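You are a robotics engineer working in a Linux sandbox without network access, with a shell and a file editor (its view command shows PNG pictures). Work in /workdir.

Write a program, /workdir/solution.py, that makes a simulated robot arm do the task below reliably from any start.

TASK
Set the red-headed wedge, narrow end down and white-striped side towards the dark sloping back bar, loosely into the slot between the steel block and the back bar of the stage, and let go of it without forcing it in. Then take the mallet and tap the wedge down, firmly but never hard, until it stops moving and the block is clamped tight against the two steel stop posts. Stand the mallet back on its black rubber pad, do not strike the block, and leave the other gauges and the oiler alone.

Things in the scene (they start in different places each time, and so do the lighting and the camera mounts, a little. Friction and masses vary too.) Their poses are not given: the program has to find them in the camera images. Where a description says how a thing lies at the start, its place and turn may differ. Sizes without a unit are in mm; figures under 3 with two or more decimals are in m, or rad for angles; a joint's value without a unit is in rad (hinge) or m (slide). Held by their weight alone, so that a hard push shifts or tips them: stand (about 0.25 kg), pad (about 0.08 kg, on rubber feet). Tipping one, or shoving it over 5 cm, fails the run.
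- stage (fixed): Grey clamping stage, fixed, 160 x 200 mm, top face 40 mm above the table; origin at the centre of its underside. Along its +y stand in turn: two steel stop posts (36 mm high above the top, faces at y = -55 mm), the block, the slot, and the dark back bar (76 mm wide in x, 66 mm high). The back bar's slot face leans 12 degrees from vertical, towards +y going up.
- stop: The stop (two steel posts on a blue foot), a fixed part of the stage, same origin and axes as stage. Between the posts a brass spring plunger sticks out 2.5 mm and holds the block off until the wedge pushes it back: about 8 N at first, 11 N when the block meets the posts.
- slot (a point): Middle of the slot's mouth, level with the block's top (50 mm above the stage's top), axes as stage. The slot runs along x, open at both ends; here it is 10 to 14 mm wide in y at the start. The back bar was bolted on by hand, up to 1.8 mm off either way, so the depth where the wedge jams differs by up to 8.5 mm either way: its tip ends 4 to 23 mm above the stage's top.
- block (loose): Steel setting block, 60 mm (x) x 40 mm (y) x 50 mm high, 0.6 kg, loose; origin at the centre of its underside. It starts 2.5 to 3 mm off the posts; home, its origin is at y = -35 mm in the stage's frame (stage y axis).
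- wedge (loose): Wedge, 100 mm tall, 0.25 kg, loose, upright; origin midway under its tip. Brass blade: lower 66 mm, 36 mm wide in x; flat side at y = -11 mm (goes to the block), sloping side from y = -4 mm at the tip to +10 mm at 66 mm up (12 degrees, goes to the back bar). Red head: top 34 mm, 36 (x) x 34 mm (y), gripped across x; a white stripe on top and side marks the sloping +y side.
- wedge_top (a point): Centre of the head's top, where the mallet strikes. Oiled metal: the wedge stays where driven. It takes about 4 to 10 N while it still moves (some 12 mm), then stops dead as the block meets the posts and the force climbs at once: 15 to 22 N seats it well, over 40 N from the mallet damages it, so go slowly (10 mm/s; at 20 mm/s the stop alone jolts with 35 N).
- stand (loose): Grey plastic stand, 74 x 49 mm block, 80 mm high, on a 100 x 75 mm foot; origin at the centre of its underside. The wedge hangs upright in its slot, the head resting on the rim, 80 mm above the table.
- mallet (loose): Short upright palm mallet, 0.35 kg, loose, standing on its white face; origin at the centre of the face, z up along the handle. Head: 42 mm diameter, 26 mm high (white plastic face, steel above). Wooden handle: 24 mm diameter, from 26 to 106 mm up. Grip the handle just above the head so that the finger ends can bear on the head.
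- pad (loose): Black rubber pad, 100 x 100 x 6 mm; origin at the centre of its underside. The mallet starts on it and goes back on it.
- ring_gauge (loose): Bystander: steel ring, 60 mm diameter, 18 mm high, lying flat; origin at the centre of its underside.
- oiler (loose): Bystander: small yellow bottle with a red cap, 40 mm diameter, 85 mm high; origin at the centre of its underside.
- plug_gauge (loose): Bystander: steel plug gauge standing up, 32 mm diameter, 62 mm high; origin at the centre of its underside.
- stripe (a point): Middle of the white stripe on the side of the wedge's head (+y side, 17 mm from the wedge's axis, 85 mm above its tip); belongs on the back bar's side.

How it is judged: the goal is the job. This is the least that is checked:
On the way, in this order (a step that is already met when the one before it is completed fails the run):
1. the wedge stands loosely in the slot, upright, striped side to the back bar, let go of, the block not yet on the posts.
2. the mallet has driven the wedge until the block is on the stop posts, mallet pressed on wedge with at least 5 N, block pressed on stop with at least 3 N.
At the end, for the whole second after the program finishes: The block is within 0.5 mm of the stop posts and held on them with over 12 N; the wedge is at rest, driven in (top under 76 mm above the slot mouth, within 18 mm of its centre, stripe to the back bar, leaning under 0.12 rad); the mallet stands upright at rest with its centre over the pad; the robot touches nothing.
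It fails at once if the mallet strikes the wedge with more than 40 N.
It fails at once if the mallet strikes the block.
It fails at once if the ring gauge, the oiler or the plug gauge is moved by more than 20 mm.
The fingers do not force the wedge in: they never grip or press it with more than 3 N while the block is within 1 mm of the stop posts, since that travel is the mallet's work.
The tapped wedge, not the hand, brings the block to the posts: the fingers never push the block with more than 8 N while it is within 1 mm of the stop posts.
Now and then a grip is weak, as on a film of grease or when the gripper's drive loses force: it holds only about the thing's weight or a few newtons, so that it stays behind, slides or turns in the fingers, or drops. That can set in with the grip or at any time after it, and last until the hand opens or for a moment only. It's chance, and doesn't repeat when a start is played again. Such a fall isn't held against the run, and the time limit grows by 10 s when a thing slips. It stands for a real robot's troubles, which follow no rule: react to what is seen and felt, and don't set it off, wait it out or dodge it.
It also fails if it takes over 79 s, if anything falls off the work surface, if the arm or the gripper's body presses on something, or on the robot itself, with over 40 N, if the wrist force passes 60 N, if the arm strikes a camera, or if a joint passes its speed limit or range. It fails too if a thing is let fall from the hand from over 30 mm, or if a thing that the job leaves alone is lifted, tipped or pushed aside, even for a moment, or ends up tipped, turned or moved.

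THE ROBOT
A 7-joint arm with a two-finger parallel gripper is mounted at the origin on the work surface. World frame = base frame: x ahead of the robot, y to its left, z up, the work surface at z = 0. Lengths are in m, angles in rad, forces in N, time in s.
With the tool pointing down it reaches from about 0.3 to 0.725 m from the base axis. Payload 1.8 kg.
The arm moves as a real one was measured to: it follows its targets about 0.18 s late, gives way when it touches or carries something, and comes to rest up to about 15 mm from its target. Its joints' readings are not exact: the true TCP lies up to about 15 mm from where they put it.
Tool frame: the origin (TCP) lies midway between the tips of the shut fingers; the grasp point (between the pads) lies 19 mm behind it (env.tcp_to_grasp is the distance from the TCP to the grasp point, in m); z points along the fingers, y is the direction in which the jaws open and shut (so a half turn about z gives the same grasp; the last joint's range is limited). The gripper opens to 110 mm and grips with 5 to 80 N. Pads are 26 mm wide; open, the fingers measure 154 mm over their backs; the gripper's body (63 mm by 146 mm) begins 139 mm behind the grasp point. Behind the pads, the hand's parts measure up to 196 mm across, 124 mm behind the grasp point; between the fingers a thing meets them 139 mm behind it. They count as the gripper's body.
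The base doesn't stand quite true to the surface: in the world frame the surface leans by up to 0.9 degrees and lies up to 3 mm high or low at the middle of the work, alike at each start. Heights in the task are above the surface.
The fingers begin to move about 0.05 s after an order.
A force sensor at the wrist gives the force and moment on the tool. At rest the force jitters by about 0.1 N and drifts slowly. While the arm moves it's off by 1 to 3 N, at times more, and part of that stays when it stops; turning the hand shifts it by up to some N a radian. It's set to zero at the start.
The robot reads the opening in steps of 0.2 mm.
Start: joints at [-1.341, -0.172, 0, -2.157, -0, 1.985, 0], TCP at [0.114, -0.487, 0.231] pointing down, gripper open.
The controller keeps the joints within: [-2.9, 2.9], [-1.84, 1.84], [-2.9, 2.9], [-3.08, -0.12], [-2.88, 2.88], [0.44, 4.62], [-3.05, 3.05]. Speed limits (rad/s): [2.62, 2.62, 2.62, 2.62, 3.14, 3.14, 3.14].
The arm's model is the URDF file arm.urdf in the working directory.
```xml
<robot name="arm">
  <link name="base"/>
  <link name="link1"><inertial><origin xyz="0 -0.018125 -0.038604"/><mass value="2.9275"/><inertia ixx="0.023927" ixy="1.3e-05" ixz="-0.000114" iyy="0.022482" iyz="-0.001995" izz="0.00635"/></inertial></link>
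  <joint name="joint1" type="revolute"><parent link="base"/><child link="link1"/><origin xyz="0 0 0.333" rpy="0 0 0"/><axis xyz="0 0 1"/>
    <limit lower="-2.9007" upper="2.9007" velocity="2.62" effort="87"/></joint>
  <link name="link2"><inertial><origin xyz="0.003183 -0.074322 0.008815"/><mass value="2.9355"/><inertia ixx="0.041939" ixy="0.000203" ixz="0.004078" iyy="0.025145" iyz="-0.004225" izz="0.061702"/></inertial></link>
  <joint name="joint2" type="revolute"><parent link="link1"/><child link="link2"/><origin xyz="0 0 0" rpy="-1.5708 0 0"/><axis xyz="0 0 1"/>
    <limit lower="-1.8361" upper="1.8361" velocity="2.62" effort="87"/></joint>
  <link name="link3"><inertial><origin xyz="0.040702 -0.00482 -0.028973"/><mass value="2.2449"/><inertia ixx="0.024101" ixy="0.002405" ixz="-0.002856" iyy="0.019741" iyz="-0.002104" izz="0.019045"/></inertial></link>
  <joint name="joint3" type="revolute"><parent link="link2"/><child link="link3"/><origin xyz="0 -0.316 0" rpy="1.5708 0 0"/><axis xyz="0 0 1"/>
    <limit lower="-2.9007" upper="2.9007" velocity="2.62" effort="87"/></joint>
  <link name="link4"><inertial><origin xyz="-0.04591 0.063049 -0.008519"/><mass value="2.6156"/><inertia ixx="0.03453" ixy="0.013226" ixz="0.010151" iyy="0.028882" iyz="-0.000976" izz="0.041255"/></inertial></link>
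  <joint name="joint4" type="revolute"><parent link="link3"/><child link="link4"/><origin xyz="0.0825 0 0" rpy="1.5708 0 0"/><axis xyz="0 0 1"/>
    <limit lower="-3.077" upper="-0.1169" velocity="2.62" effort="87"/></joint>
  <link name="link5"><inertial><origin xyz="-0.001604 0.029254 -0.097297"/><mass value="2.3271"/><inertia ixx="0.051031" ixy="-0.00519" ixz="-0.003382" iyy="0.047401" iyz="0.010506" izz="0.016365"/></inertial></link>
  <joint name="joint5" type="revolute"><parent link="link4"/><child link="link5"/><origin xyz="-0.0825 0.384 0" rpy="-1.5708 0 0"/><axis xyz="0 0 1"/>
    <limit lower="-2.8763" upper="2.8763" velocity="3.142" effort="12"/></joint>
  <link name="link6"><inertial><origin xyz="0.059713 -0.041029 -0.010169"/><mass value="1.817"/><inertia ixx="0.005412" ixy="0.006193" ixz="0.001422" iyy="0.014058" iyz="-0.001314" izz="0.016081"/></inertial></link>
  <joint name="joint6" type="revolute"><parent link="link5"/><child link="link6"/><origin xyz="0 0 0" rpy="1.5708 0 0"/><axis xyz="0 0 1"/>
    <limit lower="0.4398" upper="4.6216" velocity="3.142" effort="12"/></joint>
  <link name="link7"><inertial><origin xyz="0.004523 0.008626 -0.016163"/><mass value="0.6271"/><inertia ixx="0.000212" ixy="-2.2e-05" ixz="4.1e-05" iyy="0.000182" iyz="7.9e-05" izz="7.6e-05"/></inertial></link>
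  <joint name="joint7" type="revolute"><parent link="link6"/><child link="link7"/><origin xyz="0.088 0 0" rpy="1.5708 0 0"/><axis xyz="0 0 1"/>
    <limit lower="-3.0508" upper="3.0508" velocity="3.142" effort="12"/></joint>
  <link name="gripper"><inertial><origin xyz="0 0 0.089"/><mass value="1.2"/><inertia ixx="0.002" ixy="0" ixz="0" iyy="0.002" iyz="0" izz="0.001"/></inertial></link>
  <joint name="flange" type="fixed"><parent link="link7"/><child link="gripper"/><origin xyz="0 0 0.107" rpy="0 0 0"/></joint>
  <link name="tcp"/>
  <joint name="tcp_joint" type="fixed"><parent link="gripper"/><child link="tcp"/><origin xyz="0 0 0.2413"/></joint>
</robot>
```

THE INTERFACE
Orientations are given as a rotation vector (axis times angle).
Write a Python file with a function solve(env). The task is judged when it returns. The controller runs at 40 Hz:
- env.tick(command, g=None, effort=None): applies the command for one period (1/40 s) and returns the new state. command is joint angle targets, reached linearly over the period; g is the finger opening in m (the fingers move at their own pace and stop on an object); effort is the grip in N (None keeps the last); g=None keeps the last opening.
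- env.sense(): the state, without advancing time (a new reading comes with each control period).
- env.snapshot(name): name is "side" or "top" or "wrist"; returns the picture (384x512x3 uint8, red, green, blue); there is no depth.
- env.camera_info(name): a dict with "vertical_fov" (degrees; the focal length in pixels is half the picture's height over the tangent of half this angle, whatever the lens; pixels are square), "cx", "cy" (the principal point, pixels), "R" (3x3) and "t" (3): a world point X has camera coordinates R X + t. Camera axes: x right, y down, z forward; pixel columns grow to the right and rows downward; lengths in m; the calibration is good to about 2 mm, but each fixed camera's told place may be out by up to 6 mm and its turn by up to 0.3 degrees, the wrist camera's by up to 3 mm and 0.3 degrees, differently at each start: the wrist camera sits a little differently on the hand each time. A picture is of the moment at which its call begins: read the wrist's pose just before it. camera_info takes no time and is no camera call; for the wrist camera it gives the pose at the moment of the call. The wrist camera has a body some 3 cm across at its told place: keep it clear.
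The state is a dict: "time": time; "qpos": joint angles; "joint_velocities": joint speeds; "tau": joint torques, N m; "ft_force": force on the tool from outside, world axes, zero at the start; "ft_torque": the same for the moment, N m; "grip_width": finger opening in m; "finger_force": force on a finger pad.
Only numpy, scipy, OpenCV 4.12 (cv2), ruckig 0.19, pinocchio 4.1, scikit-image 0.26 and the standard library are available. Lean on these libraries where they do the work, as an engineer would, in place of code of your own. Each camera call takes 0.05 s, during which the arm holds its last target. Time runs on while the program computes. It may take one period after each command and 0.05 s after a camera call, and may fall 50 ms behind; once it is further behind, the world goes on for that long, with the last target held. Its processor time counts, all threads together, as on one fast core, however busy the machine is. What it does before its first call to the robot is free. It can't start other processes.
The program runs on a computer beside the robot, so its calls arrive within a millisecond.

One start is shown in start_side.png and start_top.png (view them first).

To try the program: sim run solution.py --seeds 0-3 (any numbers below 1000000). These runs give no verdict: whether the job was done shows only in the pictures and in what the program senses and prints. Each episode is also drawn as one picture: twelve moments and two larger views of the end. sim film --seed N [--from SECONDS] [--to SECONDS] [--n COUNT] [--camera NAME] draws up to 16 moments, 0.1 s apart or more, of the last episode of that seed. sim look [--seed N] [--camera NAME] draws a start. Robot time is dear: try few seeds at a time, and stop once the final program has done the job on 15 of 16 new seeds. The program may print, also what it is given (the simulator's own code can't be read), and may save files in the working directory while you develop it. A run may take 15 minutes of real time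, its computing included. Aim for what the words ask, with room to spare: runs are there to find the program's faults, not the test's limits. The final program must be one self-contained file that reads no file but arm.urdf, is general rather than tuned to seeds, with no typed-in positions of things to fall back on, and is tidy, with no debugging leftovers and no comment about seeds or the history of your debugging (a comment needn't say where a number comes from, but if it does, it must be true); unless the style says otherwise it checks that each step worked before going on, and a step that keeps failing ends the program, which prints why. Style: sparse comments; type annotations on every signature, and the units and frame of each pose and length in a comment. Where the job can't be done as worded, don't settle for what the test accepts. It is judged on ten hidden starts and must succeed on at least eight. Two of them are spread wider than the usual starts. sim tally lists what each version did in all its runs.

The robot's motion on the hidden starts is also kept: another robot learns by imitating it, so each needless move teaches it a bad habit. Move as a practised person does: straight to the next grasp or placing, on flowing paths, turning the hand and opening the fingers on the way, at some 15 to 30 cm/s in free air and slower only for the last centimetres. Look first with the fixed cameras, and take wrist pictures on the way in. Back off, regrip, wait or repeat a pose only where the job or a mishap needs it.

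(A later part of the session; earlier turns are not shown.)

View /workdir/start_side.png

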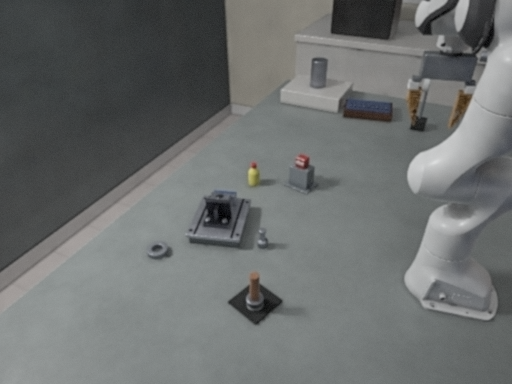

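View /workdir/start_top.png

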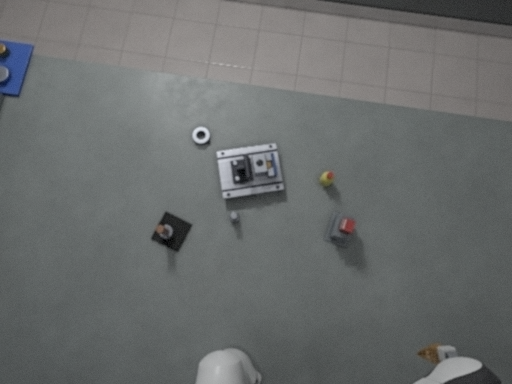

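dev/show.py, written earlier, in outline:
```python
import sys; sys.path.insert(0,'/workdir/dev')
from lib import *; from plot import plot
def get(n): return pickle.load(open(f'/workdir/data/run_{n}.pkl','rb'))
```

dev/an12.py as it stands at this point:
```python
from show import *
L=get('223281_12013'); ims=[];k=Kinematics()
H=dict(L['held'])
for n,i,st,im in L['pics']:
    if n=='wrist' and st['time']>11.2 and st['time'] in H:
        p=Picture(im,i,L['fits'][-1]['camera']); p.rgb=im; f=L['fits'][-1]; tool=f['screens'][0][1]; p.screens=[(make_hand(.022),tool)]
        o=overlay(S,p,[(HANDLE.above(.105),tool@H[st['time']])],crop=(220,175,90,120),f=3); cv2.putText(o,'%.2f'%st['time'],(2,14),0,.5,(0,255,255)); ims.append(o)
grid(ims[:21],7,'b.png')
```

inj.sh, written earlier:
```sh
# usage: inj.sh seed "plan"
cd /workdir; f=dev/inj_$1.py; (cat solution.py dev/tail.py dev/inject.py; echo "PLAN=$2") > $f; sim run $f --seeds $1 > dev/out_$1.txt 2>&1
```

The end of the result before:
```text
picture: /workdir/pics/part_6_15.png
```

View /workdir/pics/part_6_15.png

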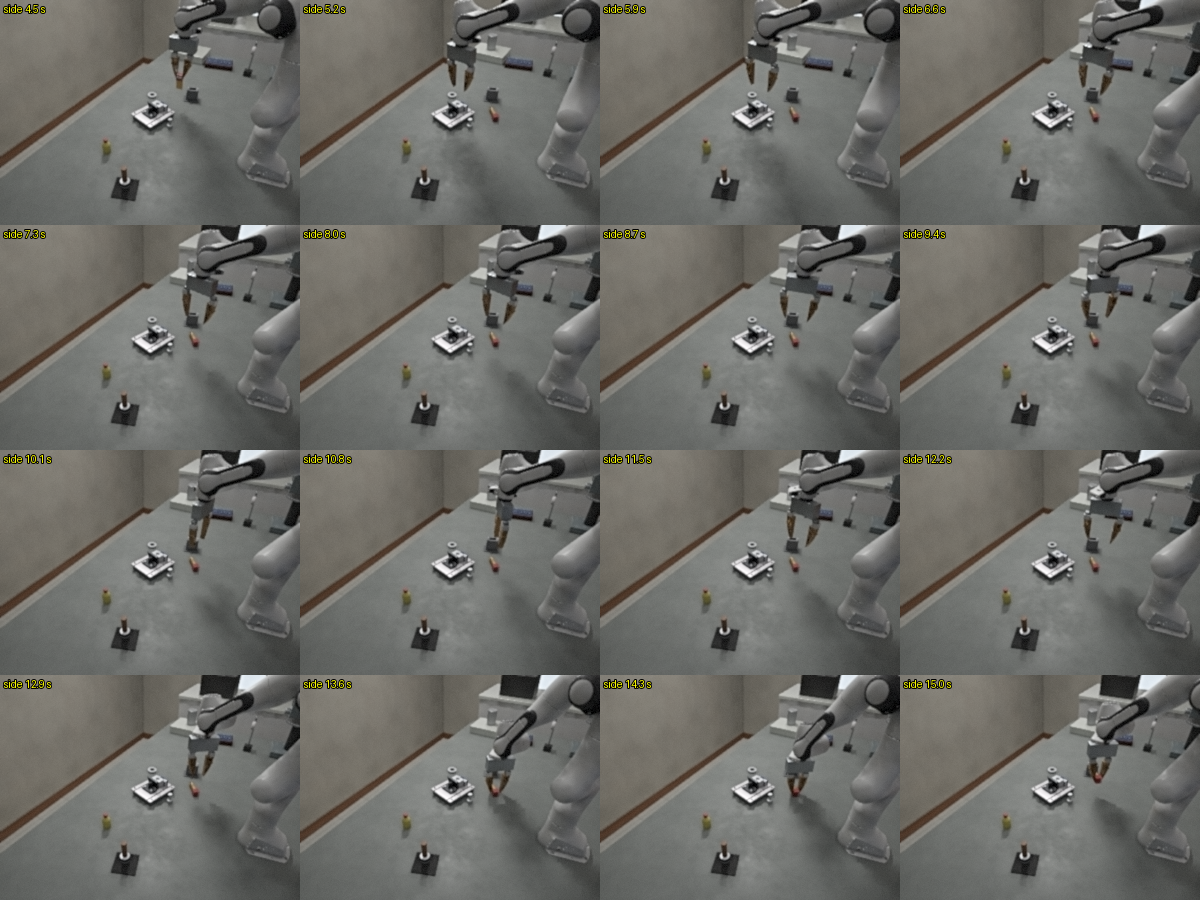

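```bash
cd /workdir && (sh dev/inj.sh 20 "[(2,8.3,14,'open')]" & sh dev/inj.sh 17 "[(1,2.3,14,'open')]" & sh dev/inj.sh 19 "[(2,1.3,14,'open')]" & sh dev/inj.sh 21 "[(1,1.2,1,'open'),(2,6.0,100,'weak')]" & wait); cat dev/out_20.txt dev/out_17.txt dev/out_19.txt dev/out_21.txt
```

```text
seed 20: ran (39.05 s, 0.55 s of it while the program computed)
  peaks (forces smoothed over 0.04 s; joint_speed as a share of its limit): {'wrist_N': 17.12, 'joint_speed': 0.53}
  printed:
    lower 8.85 True went 18.5 base -2.1 in hand [-0.8092  0.1518 76.864 ] [ 0.0047  0.0002 -1.    ]
    in slot 9.22 True 0.83 [ 2.1006 -0.4611 75.    ] [ 3.3041 -0.6314 74.8767] [ 0.0002 -0.0045  0.0002] block [2.26   0.0939]
    lower 12.55 True went 8.0 base 0.1 in hand [-0.8092  0.1518 76.864 ] [ 0.0047  0.0002 -1.    ]
    lower 16.48 True went 3.7 base -3.2 in hand [-0.5289  0.0522 26.1769] [-0.0006  0.     -1.    ]
    driven 19.68 True block [ 2.3317 -2.6571] tip [ 3.3041 -0.6314 64.4139] peak 20.6
    INJECT 20.85
    21.6 s: the mallet slipped out of the fingers; trying again
    lower 26.68 True went 17.2 base -0.3 in hand [-0.5289  0.0522 26.1769] [-0.0006  0.     -1.    ]
      moved in hand 30.15 [42.8311  0.     15.7072] [36.4728  0.     23.6641] [-0.6879  0.     -0.7258]
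    lower 31.52 True went 3.7 base -2.8 in hand [36.4728  0.     23.6641] [-0.6879  0.     -0.7258]
    32.6 s: the mallet does not stand on its pad; trying again
    Done: the block is clamped and the mallet is back on its pad.
    weak [(12.85, 48), (28.07, 60)]
    log 224715_29887
seed 20 drawn, picture: /workdir/pics/film_47_20.png
1 run
seed 17: ran (21.19 s, 0.39 s of it while the program computed)
  peaks (forces smoothed over 0.04 s; joint_speed as a share of its limit): {'wrist_N': 17.71, 'joint_speed': 0.4}
  printed:
    INJECT 5.2417
      moved in hand 5.72 [ 2.3938  0.01   74.6085] [-18.4569   0.2281 112.7665] [ 0.245   0.0003 -0.9695]
    5.8 s: the wedge slipped out of the fingers; trying again
    in slot 6.14 True 0.61 [ 3.2834 -2.0035 62.    ] [10.0301 -2.0344 63.9571] [ 0.0003  0.0149 -0.0108] block [ 3.3338 -1.4017]
    lower 9.24 True went 2.8 base 0.3 in hand [-18.4569   0.2281 112.7665] [ 0.245   0.0003 -0.9695]
    lower 13.24 True went 4.8 base -3.1 in hand [ 3.0051 -0.0048 26.1974] [-0.0036  0.     -1.    ]
    driven 15.47 True block [ 3.1026 -2.3829] tip [10.0301 -2.0344 60.2349] peak 20.8
    lower 18.79 True went 4.5 base -2.7 in hand [ 3.0051 -0.0048 26.1974] [-0.0036  0.     -1.    ]
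    Done: the block is clamped and the mallet is back on its pad.
    weak [(5.32, 0)]
    log 224697_29881
seed 17 drawn, picture: /workdir/pics/film_46_17.png
1 run
seed 19: ran (25.44 s, 0.39 s of it while the program computed)
  peaks (forces smoothed over 0.04 s; joint_speed as a share of its limit): {'wrist_N': 17.54, 'joint_speed': 0.34}
  printed:
      moved in hand 3.67 [ 0.0671  0.     73.8697] [-8.532   0.2377 65.6836] [ 0.1047  0.0001 -0.9945]
    lower 7.47 True went 14.1 base -2.5 in hand [-1.2642  0.8309 66.6357] [ 0.0396 -0.0001 -0.9992]
    in slot 7.94 True 0.78 [-2.7924 -1.071  75.    ] [-0.6211 -0.8754 64.9406] [ 0.0017 -0.0019 -0.001 ] block [-2.4535  0.2094]
    lower 10.74 True went 4.0 base 0.0 in hand [-2.9906  0.8392 66.8098] [ 0.0569 -0.     -0.9984]
      moved in hand 11.32 [ 2.5697  0.2567 26.0172] [ 2.6112  0.2795 38.0171] [-0.0037  0.     -1.    ]
      moved in hand 11.52 [ 2.6112  0.2795 38.0171] [ 2.6301  0.3732 66.017 ] [-0.0037  0.     -1.    ]
    INJECT 12.0417
      moved in hand 12.27 [ 2.6301  0.3732 66.017 ] [ 2.6087  0.3535 52.017 ] [-0.0037  0.     -1.    ]
      moved in hand 12.44 [ 2.6087  0.3535 52.017 ] [ 2.6019  0.3547 44.017 ] [-0.0037  0.     -1.    ]
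    lower 12.54 True went 27.7 base -0.2 in hand [ 2.6019  0.3547 44.017 ] [-0.0037  0.     -1.    ]
    driven 12.64 False block [-2.4535  0.2094] tip [-0.6211 -0.8754 64.9406] peak 9.4
    12.7 s: the grip on the mallet was too weak; trying again
    lower 17.19 True went 8.6 base -3.6 in hand [ 0.4916  0.1875 26.8078] [-0.0004  0.     -1.    ]
    driven 20.04 True block [-2.6065 -2.5835] tip [-0.6211 -0.8754 55.0312] peak 20.9
    lower 23.04 True went 4.7 base -3.4 in hand [ 0.4916  0.1875 26.8078] [-0.0004  0.     -1.    ]
    Done: the block is clamped and the mallet is back on its pad.
    weak [(3.57, 17), (11.04, 24)]
    log 224721_29891
seed 19 drawn, picture: /workdir/pics/film_48_19.png
1 run
seed 21: ran (29.77 s, 0.37 s of it while the program computed)
  peaks (forces smoothed over 0.04 s; joint_speed as a share of its limit): {'wrist_N': 17.75, 'joint_speed': 0.41}
  printed:
    INJECT 5.7667
      moved in hand 6.04 [ 0.8562 -0.106  74.5815] [ 0.8332 -0.1025 88.5815] [ 0.009  -0.0001 -1.    ]
    lower 8.69 True went 22.1 base -2.1 in hand [-1.573   0.6685 89.3391] [ 0.0367 -0.0002 -0.9993]
    in slot 8.99 True 0.65 [ 5.2252 -0.2837 74.1978] [ 5.4678 -1.121  61.6645] [ 0.0016  0.0058 -0.0042] block [5.2381 0.0067]
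    lower 11.89 True went 8.1 base 0.1 in hand [-1.573   0.6685 89.3391] [ 0.0367 -0.0002 -0.9993]
    lower 15.72 True went 6.7 base -3.3 in hand [ 0.0692 -0.1982 26.1026] [-0.0017 -0.     -1.    ]
    lower 21.24 False went 15.0 base -3.1 in hand [ 0.0692 -0.1982 26.1026] [-0.0017 -0.     -1.    ]
    driven 21.34 True block [ 5.1791 -2.1512] tip [ 5.4678 -1.121  51.0768] peak 6.8
    21.5 s: the grip on the mallet was too weak; trying again
    driven 21.47 True block [ 5.1791 -2.1512] tip [ 5.4678 -1.121  51.0768] peak 6.8
      moved in hand 22.34 [-1.0737 -0.1893 26.5652] [-1.0687 -0.1383 38.5651] [ 0.0001 -0.     -1.    ]
      moved in hand 22.87 [-1.0687 -0.1383 38.5651] [-1.0721 -0.1643 32.5652] [ 0.0001 -0.     -1.    ]
    lower 23.02 False went 12.6 base 0.4 in hand [-1.0721 -0.1643 32.5652] [ 0.0001 -0.     -1.    ]
    23.2 s: the grip on the mallet was too weak; trying again
    lower 27.37 True went 4.8 base -3.3 in hand [-1.6572 -0.1601 26.6927] [ 0.0006 -0.     -1.    ]
    Done: the block is clamped and the mallet is back on its pad.
    weak [(5.84, 40), (17.92, 10), (22.07, 9)]
    log 224714_29882
seed 21 drawn, picture: /workdir/pics/film_45_21.png
1 run
```

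```bash
cd /workdir/dev && cat > an12.py <<'E'
from show import *
import sys
ims=[]
for n,t0,t1 in (('224721_29891',3.3,7.6),('224714_29882',5.6,8.8)):
    L=get(n)
    for f in L['fits']:
        if t0<=f['t']<=t1 and len(f['edges'])==354:
            im=overlay(S,mkpic(f),[(Shape(f['edges'],f['solids']),f['pose'])],size=(130,130),f=2)
            h=[x for x in L['held'] if x[0]<=f['t']+.01]
            cv2.putText(im,'%.2f %.2f/%d %s'%(f['t'],f['support'],f['count'],(h[-1][1][[0,2],3]*1e3).round() if h else ''),(2,14),0,.5,(0,255,255)); ims.append(im)
    print([(round(x[1]['time'],2),round(x[1]['finger_force']),round(x[2][2]*1e3)) for x in L['ticks'] if t0<x[1]['time']<t0+1.3])
grid(ims,7,'b.png')
E
python an12.py
```

View /workdir/pics/b.png

```text
[(3.32, 0, 93), (3.34, 0, 93), (3.37, 0, 93), (3.39, 0, 93), (3.42, 40, 93), (3.44, 40, 93), (3.47, 40, 93), (3.49, 40, 93), (3.52, 40, 93), (3.54, 40, 93), (3.57, 31, 94), (3.59, 21, 94), (3.62, 18, 95), (3.64, 17, 96), (3.67, 17, 97), (3.74, 41, 103), (3.77, 40, 107), (3.79, 40, 110), (3.82, 40, 114), (3.84, 40, 118), (3.92, 40, 134), (3.94, 40, 139), (3.97, 40, 145), (3.99, 40, 151), (4.02, 40, 156), (4.04, 40, 162), (4.07, 40, 168), (4.09, 40, 173), (4.12, 40, 178), (4.14, 40, 183), (4.17, 40, 188), (4.19, 40, 192), (4.22, 40, 195), (4.24, 40, 199), (4.27, 40, 202), (4.29, 40, 204), (4.32, 40, 206), (4.34, 40, 207), (4.37, 40, 208), (4.44, 40, 209), (4.47, 40, 209), (4.49, 40, 208), (4.52, 40, 207), (4.54, 40, 206), (4.57, 40, 206), (4.59, 40, 205)]
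[(5.62, 40, 204), (5.64, 40, 206), (5.67, 40, 207), (5.69, 40, 209), (5.72, 40, 209), (5.74, 40, 210), (5.77, 40, 210), (5.79, 40, 210), (5.82, 40, 210), (5.84, 0, 210), (5.87, 0, 210), (5.94, 40, 210), (5.97, 40, 210), (5.99, 40, 210), (6.02, 40, 210), (6.04, 40, 210), (6.12, 40, 211), (6.14, 40, 211), (6.17, 40, 212), (6.19, 40, 213), (6.22, 40, 214), (6.29, 40, 218), (6.32, 40, 220), (6.34, 40, 221), (6.37, 40, 222), (6.39, 40, 223), (6.42, 40, 224), (6.49, 40, 225), (6.52, 40, 225), (6.54, 40, 225), (6.57, 40, 225), (6.59, 40, 225), (6.62, 40, 225), (6.64, 40, 225), (6.67, 40, 225), (6.69, 40, 225), (6.72, 40, 225), (6.74, 40, 225), (6.82, 40, 225), (6.84, 40, 224), (6.87, 40, 223), (6.89, 40, 222)]
```

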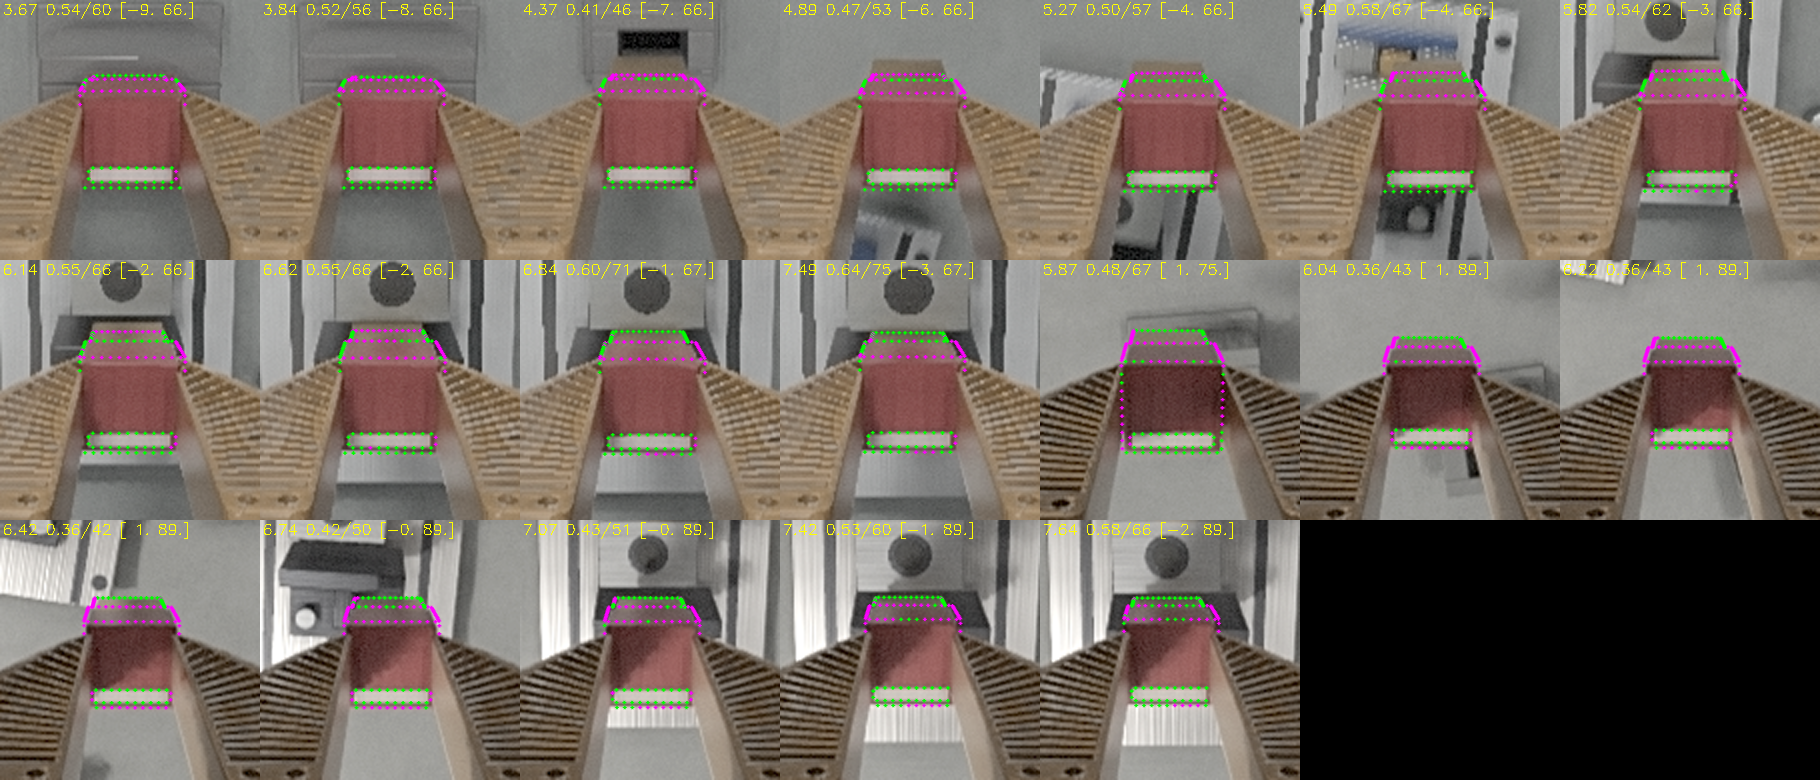

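```bash
cd /workdir/dev && cat > an13.py <<'E'
from show import *
for n,t0,t1 in (('224721_29891',3.8,7.6),('224714_29882',6.0,8.8),('224715_29887',4,8.8),('224580_10776',30,35.5),('223709_28118',4,8.9),('223716_28123',4,9.2)):
    L=get(n); print(n)
    for f in L['fits']:
        if t0<=f['t']<=t1 and len(f['edges'])==354 and f['args'][0][2]==.001:
            ih=[x for x in L['held'] if x[0]<=f['t']+.01][-1][1]; p=mkpic(f); tool=f['screens'][0][1]
            across=np.abs(ih[1,:3])>.7; out=[]
            def F(at,s): return p.fit(WEDGE,at,np.r_[np.where(across,.0007,s),np.where(across,.1,.003)],0,.085)
            def d(r): h=inverse(tool)@r.pose; return '%s %.2f %.2f/%d'%((h[[0,2],3]*1e3).round(1),h[0,2],r.support,r.count)
            r=F(f['guess'],.01)
            # along the line of sight
            mid=apply(f['guess'],.1*Z); ray=unit(mid-p.camera[:3,3])
            rs=[F(pose(k*ray)@f['guess'],.004) for k in (-.012,-.006,0,.006,.012)]
            print('  %.2f'%f['t'],(ih[[0,2],3]*1e3).round(1),round(f['support'],2),'|',d(r),'|',d(max(rs,key=lambda r:r.support)))
E
python an13.py
```

```text
224721_29891
  3.84 [-8.4 65.9] 0.52 | [-10.6  76.2] 0.09 0.70/69 | [-11.   77.8] 0.09 0.70/67
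  4.37 [-7.2 66. ] 0.41 | [-2.  74.6] 0.01 0.81/99 | [-1.5 76.3] -0.00 0.84/103
  4.89 [-5.9 66. ] 0.47 | [-2.1 74.5] 0.01 0.75/91 | [-1.6 76.7] -0.00 0.80/97
  5.27 [-4.2 66.1] 0.5 | [-0.1 76.5] -0.02 0.87/106 | [-0.3 78.2] -0.02 0.83/101
  5.49 [-3.9 66.1] 0.58 | [-0.1 75.3] -0.01 0.67/82 | [ 0.7 77.5] -0.03 0.66/81
  5.82 [-3.1 66.3] 0.54 | [ 0.2 76.3] -0.02 0.83/101 | [-0.  77.8] -0.02 0.84/102
  6.14 [-2.3 66.4] 0.55 | [ 0.5 76.8] -0.02 0.77/94 | [ 0.5 77.5] -0.03 0.81/99
  6.62 [-1.8 66.4] 0.55 | [ 0.6 74.9] -0.02 0.87/108 | [ 0.6 73.9] -0.01 0.88/109
  6.84 [-1.3 66.6] 0.6 | [-3.  76.5] 0.02 0.81/97 | [-2.6 75.5] 0.02 0.84/103
  7.49 [-3.  66.8] 0.64 | [-4.3 74.7] 0.04 0.80/96 | [-4.6 76.6] 0.03 0.75/88
224714_29882
  6.04 [ 0.8 88.6] 0.36 | [-1.5 95.8] 0.01 0.55/65 | [-2.2 99.4] 0.01 0.62/72
  6.22 [ 0.8 88.6] 0.36 | [-2.  96.8] 0.01 0.50/60 | [-2.4 99.2] 0.01 0.63/74
  6.42 [ 0.8 88.6] 0.36 | [-1.8 96.6] 0.01 0.61/72 | [-2.3 99.3] 0.01 0.66/77
  6.74 [-0.2 88.8] 0.42 | [-1.8 96.5] 0.01 0.66/78 | [-2.2 98.7] 0.01 0.82/96
  7.07 [-0.3 89. ] 0.43 | [-1.8 97.8] 0.01 0.69/82 | [-1.7 96.9] 0.01 0.75/89
  7.42 [-1.1 89.2] 0.53 | [-2.9 97.9] 0.02 0.75/87 | [-2.7 97.1] 0.02 0.76/88
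  7.64 [-1.6 89.3] 0.58 | [-2.8 96.3] 0.02 0.75/85 | [-2.7 95.9] 0.02 0.78/90
224715_29887
  5.80 [-0.3 74.5] 0.74 | [-1.3 77.9] 0.01 0.76/93 | [-1.2 77.5] 0.01 0.80/97
  6.33 [-0.2 75.1] 0.75 | [-0.8 78.5] -0.00 0.80/98 | [-0.9 79.2] -0.00 0.88/105
  6.70 [-0.  75.5] 0.73 | [-0.6 78.5] -0.00 0.80/97 | [-0.6 78.1] -0.00 0.85/104
  7.03 [-0.1 76.1] 0.81 | [-0.6 78.4] -0.00 0.74/90 | [-0.3 77. ] -0.00 0.83/101
  7.35 [-0.1 76.4] 0.81 | [-0.4 77.9] -0.00 0.80/99 | [-0.4 77.8] -0.00 0.85/104
  7.78 [-0.8 76.9] 0.85 | [-1.4 79.8] -0.00 0.81/99 | [-0.8 77. ] 0.00 0.86/105
224580_10776
  30.21 [-39.1  66.1] 0.62 | [-38.3  65.5] 0.44 0.69/72 | [-40.7  68.9] 0.45 0.73/75
  30.38 [-39.2  66.1] 0.72 | [-38.2  65.7] 0.44 0.77/80 | [-38.4  65.7] 0.44 0.85/89
  30.56 [-38.9  66.2] 0.7 | [-38.4  65.3] 0.44 0.69/72 | [-37.   63.9] 0.43 0.75/78
  31.08 [-38.2  66.4] 0.84 | [-37.1  65.7] 0.43 0.83/87 | [-37.1  66.1] 0.42 0.84/88
  31.61 [-38.5  66.1] 0.9 | [-38.4  65.3] 0.44 0.89/93 | [-37.7  64. ] 0.43 0.88/92
  32.13 [-37.   66.9] 0.57 | [-32.8  67.4] 0.38 0.83/86 | [-31.   64.5] 0.37 0.85/52
  32.36 [-36.1  67.4] 0.64 | [-34.9  68.1] 0.40 0.72/74 | [-34.4  67.7] 0.40 0.79/81
  32.68 [-35.2  67.6] 0.62 | [-33.5  66.8] 0.39 0.79/81 | [-36.9  59.4] 0.44 0.89/48
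  33.01 [-33.2  68.5] 0.97 | [-32.6  68.1] 0.38 0.94/97 | [-31.9  66.9] 0.38 0.98/60
  33.33 [-32.9  68.6] 0.97 | [-32.8  68.5] 0.38 0.94/97 | [-31.8  67.1] 0.37 0.97/59
  33.66 [-32.9  68.4] 0.94 | [-32.5  67.7] 0.38 0.94/97 | [-33.6  69.7] 0.39 0.96/100
  34.11 [-33.1  68.4] 0.88 | [-32.8  67.8] 0.38 0.92/95 | [-32.   66.7] 0.38 0.98/60
  34.33 [-33.   68.4] 0.88 | [-32.8  68. ] 0.38 0.94/97 | [-33.7  69.8] 0.38 0.94/98
223709_28118
  5.28 [ 0.4 74.2] 0.71 | [ 4.6 73.1] -0.05 0.70/59 | [ 4.3 73.4] -0.05 0.70/59
  5.81 [ 1.7 74.5] 0.73 | [ 6.3 73.3] -0.07 0.69/58 | [ 9.3 70.9] -0.09 0.68/56
  6.18 [ 2.5 74.6] 0.62 | [ 7.2 73.6] -0.08 0.64/54 | [ 6.7 74. ] -0.07 0.68/57
  6.51 [ 3.3 74.8] 0.61 | [ 5.9 73.1] -0.06 0.63/53 | [-7.4 82.7] 0.04 0.67/44
  6.83 [ 3.  74.5] 0.64 | [ 4.  73.3] -0.04 0.65/55 | [-9.  81.6] 0.06 0.70/45
  7.16 [ 2.5 74.2] 0.67 | [ 3.4 72.9] -0.04 0.65/55 | [-9.9 81.2] 0.07 0.72/46
  7.38 [ 2.2 73.9] 0.67 | [ 2.9 72.7] -0.03 0.67/56 | [-9.9 80.7] 0.07 0.70/45
223716_28123
  5.72 [ 0.  73.5] 0.75 | [ 0.1 72. ] 0.01 0.76/93 | [-0.  72.4] 0.01 0.78/95
  6.24 [ 0.1 73.4] 0.8 | [ 0.3 72.1] 0.00 0.75/92 | [ 0.2 72.8] 0.00 0.82/100
  6.69 [ 0.1 73.3] 0.73 | [ 0.2 72.7] 0.00 0.75/92 | [ 0.1 73. ] 0.00 0.71/87
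  7.02 [ 0.1 73.1] 0.68 | [ 0.5 71.4] 0.00 0.71/87 | [ 0.4 72.1] 0.00 0.69/84
  7.34 [ 0.5 73. ] 0.66 | [ 0.8 71.8] 0.00 0.71/87 | [ 1.  70.2] 0.00 0.73/88
  7.67 [ 0.1 72.8] 0.72 | [ 0.4 71.5] 0.01 0.73/89 | [ 0.3 72. ] 0.01 0.75/91
  7.89 [ 0.  72.8] 0.77 | [ 0.1 72.2] 0.01 0.75/91 | [ 0.4 70.6] 0.01 0.74/89
  8.12 [-0.2 72.7] 0.75 | [-0.2 72.3] 0.01 0.72/88 | [-0.2 72.4] 0.01 0.73/89
```

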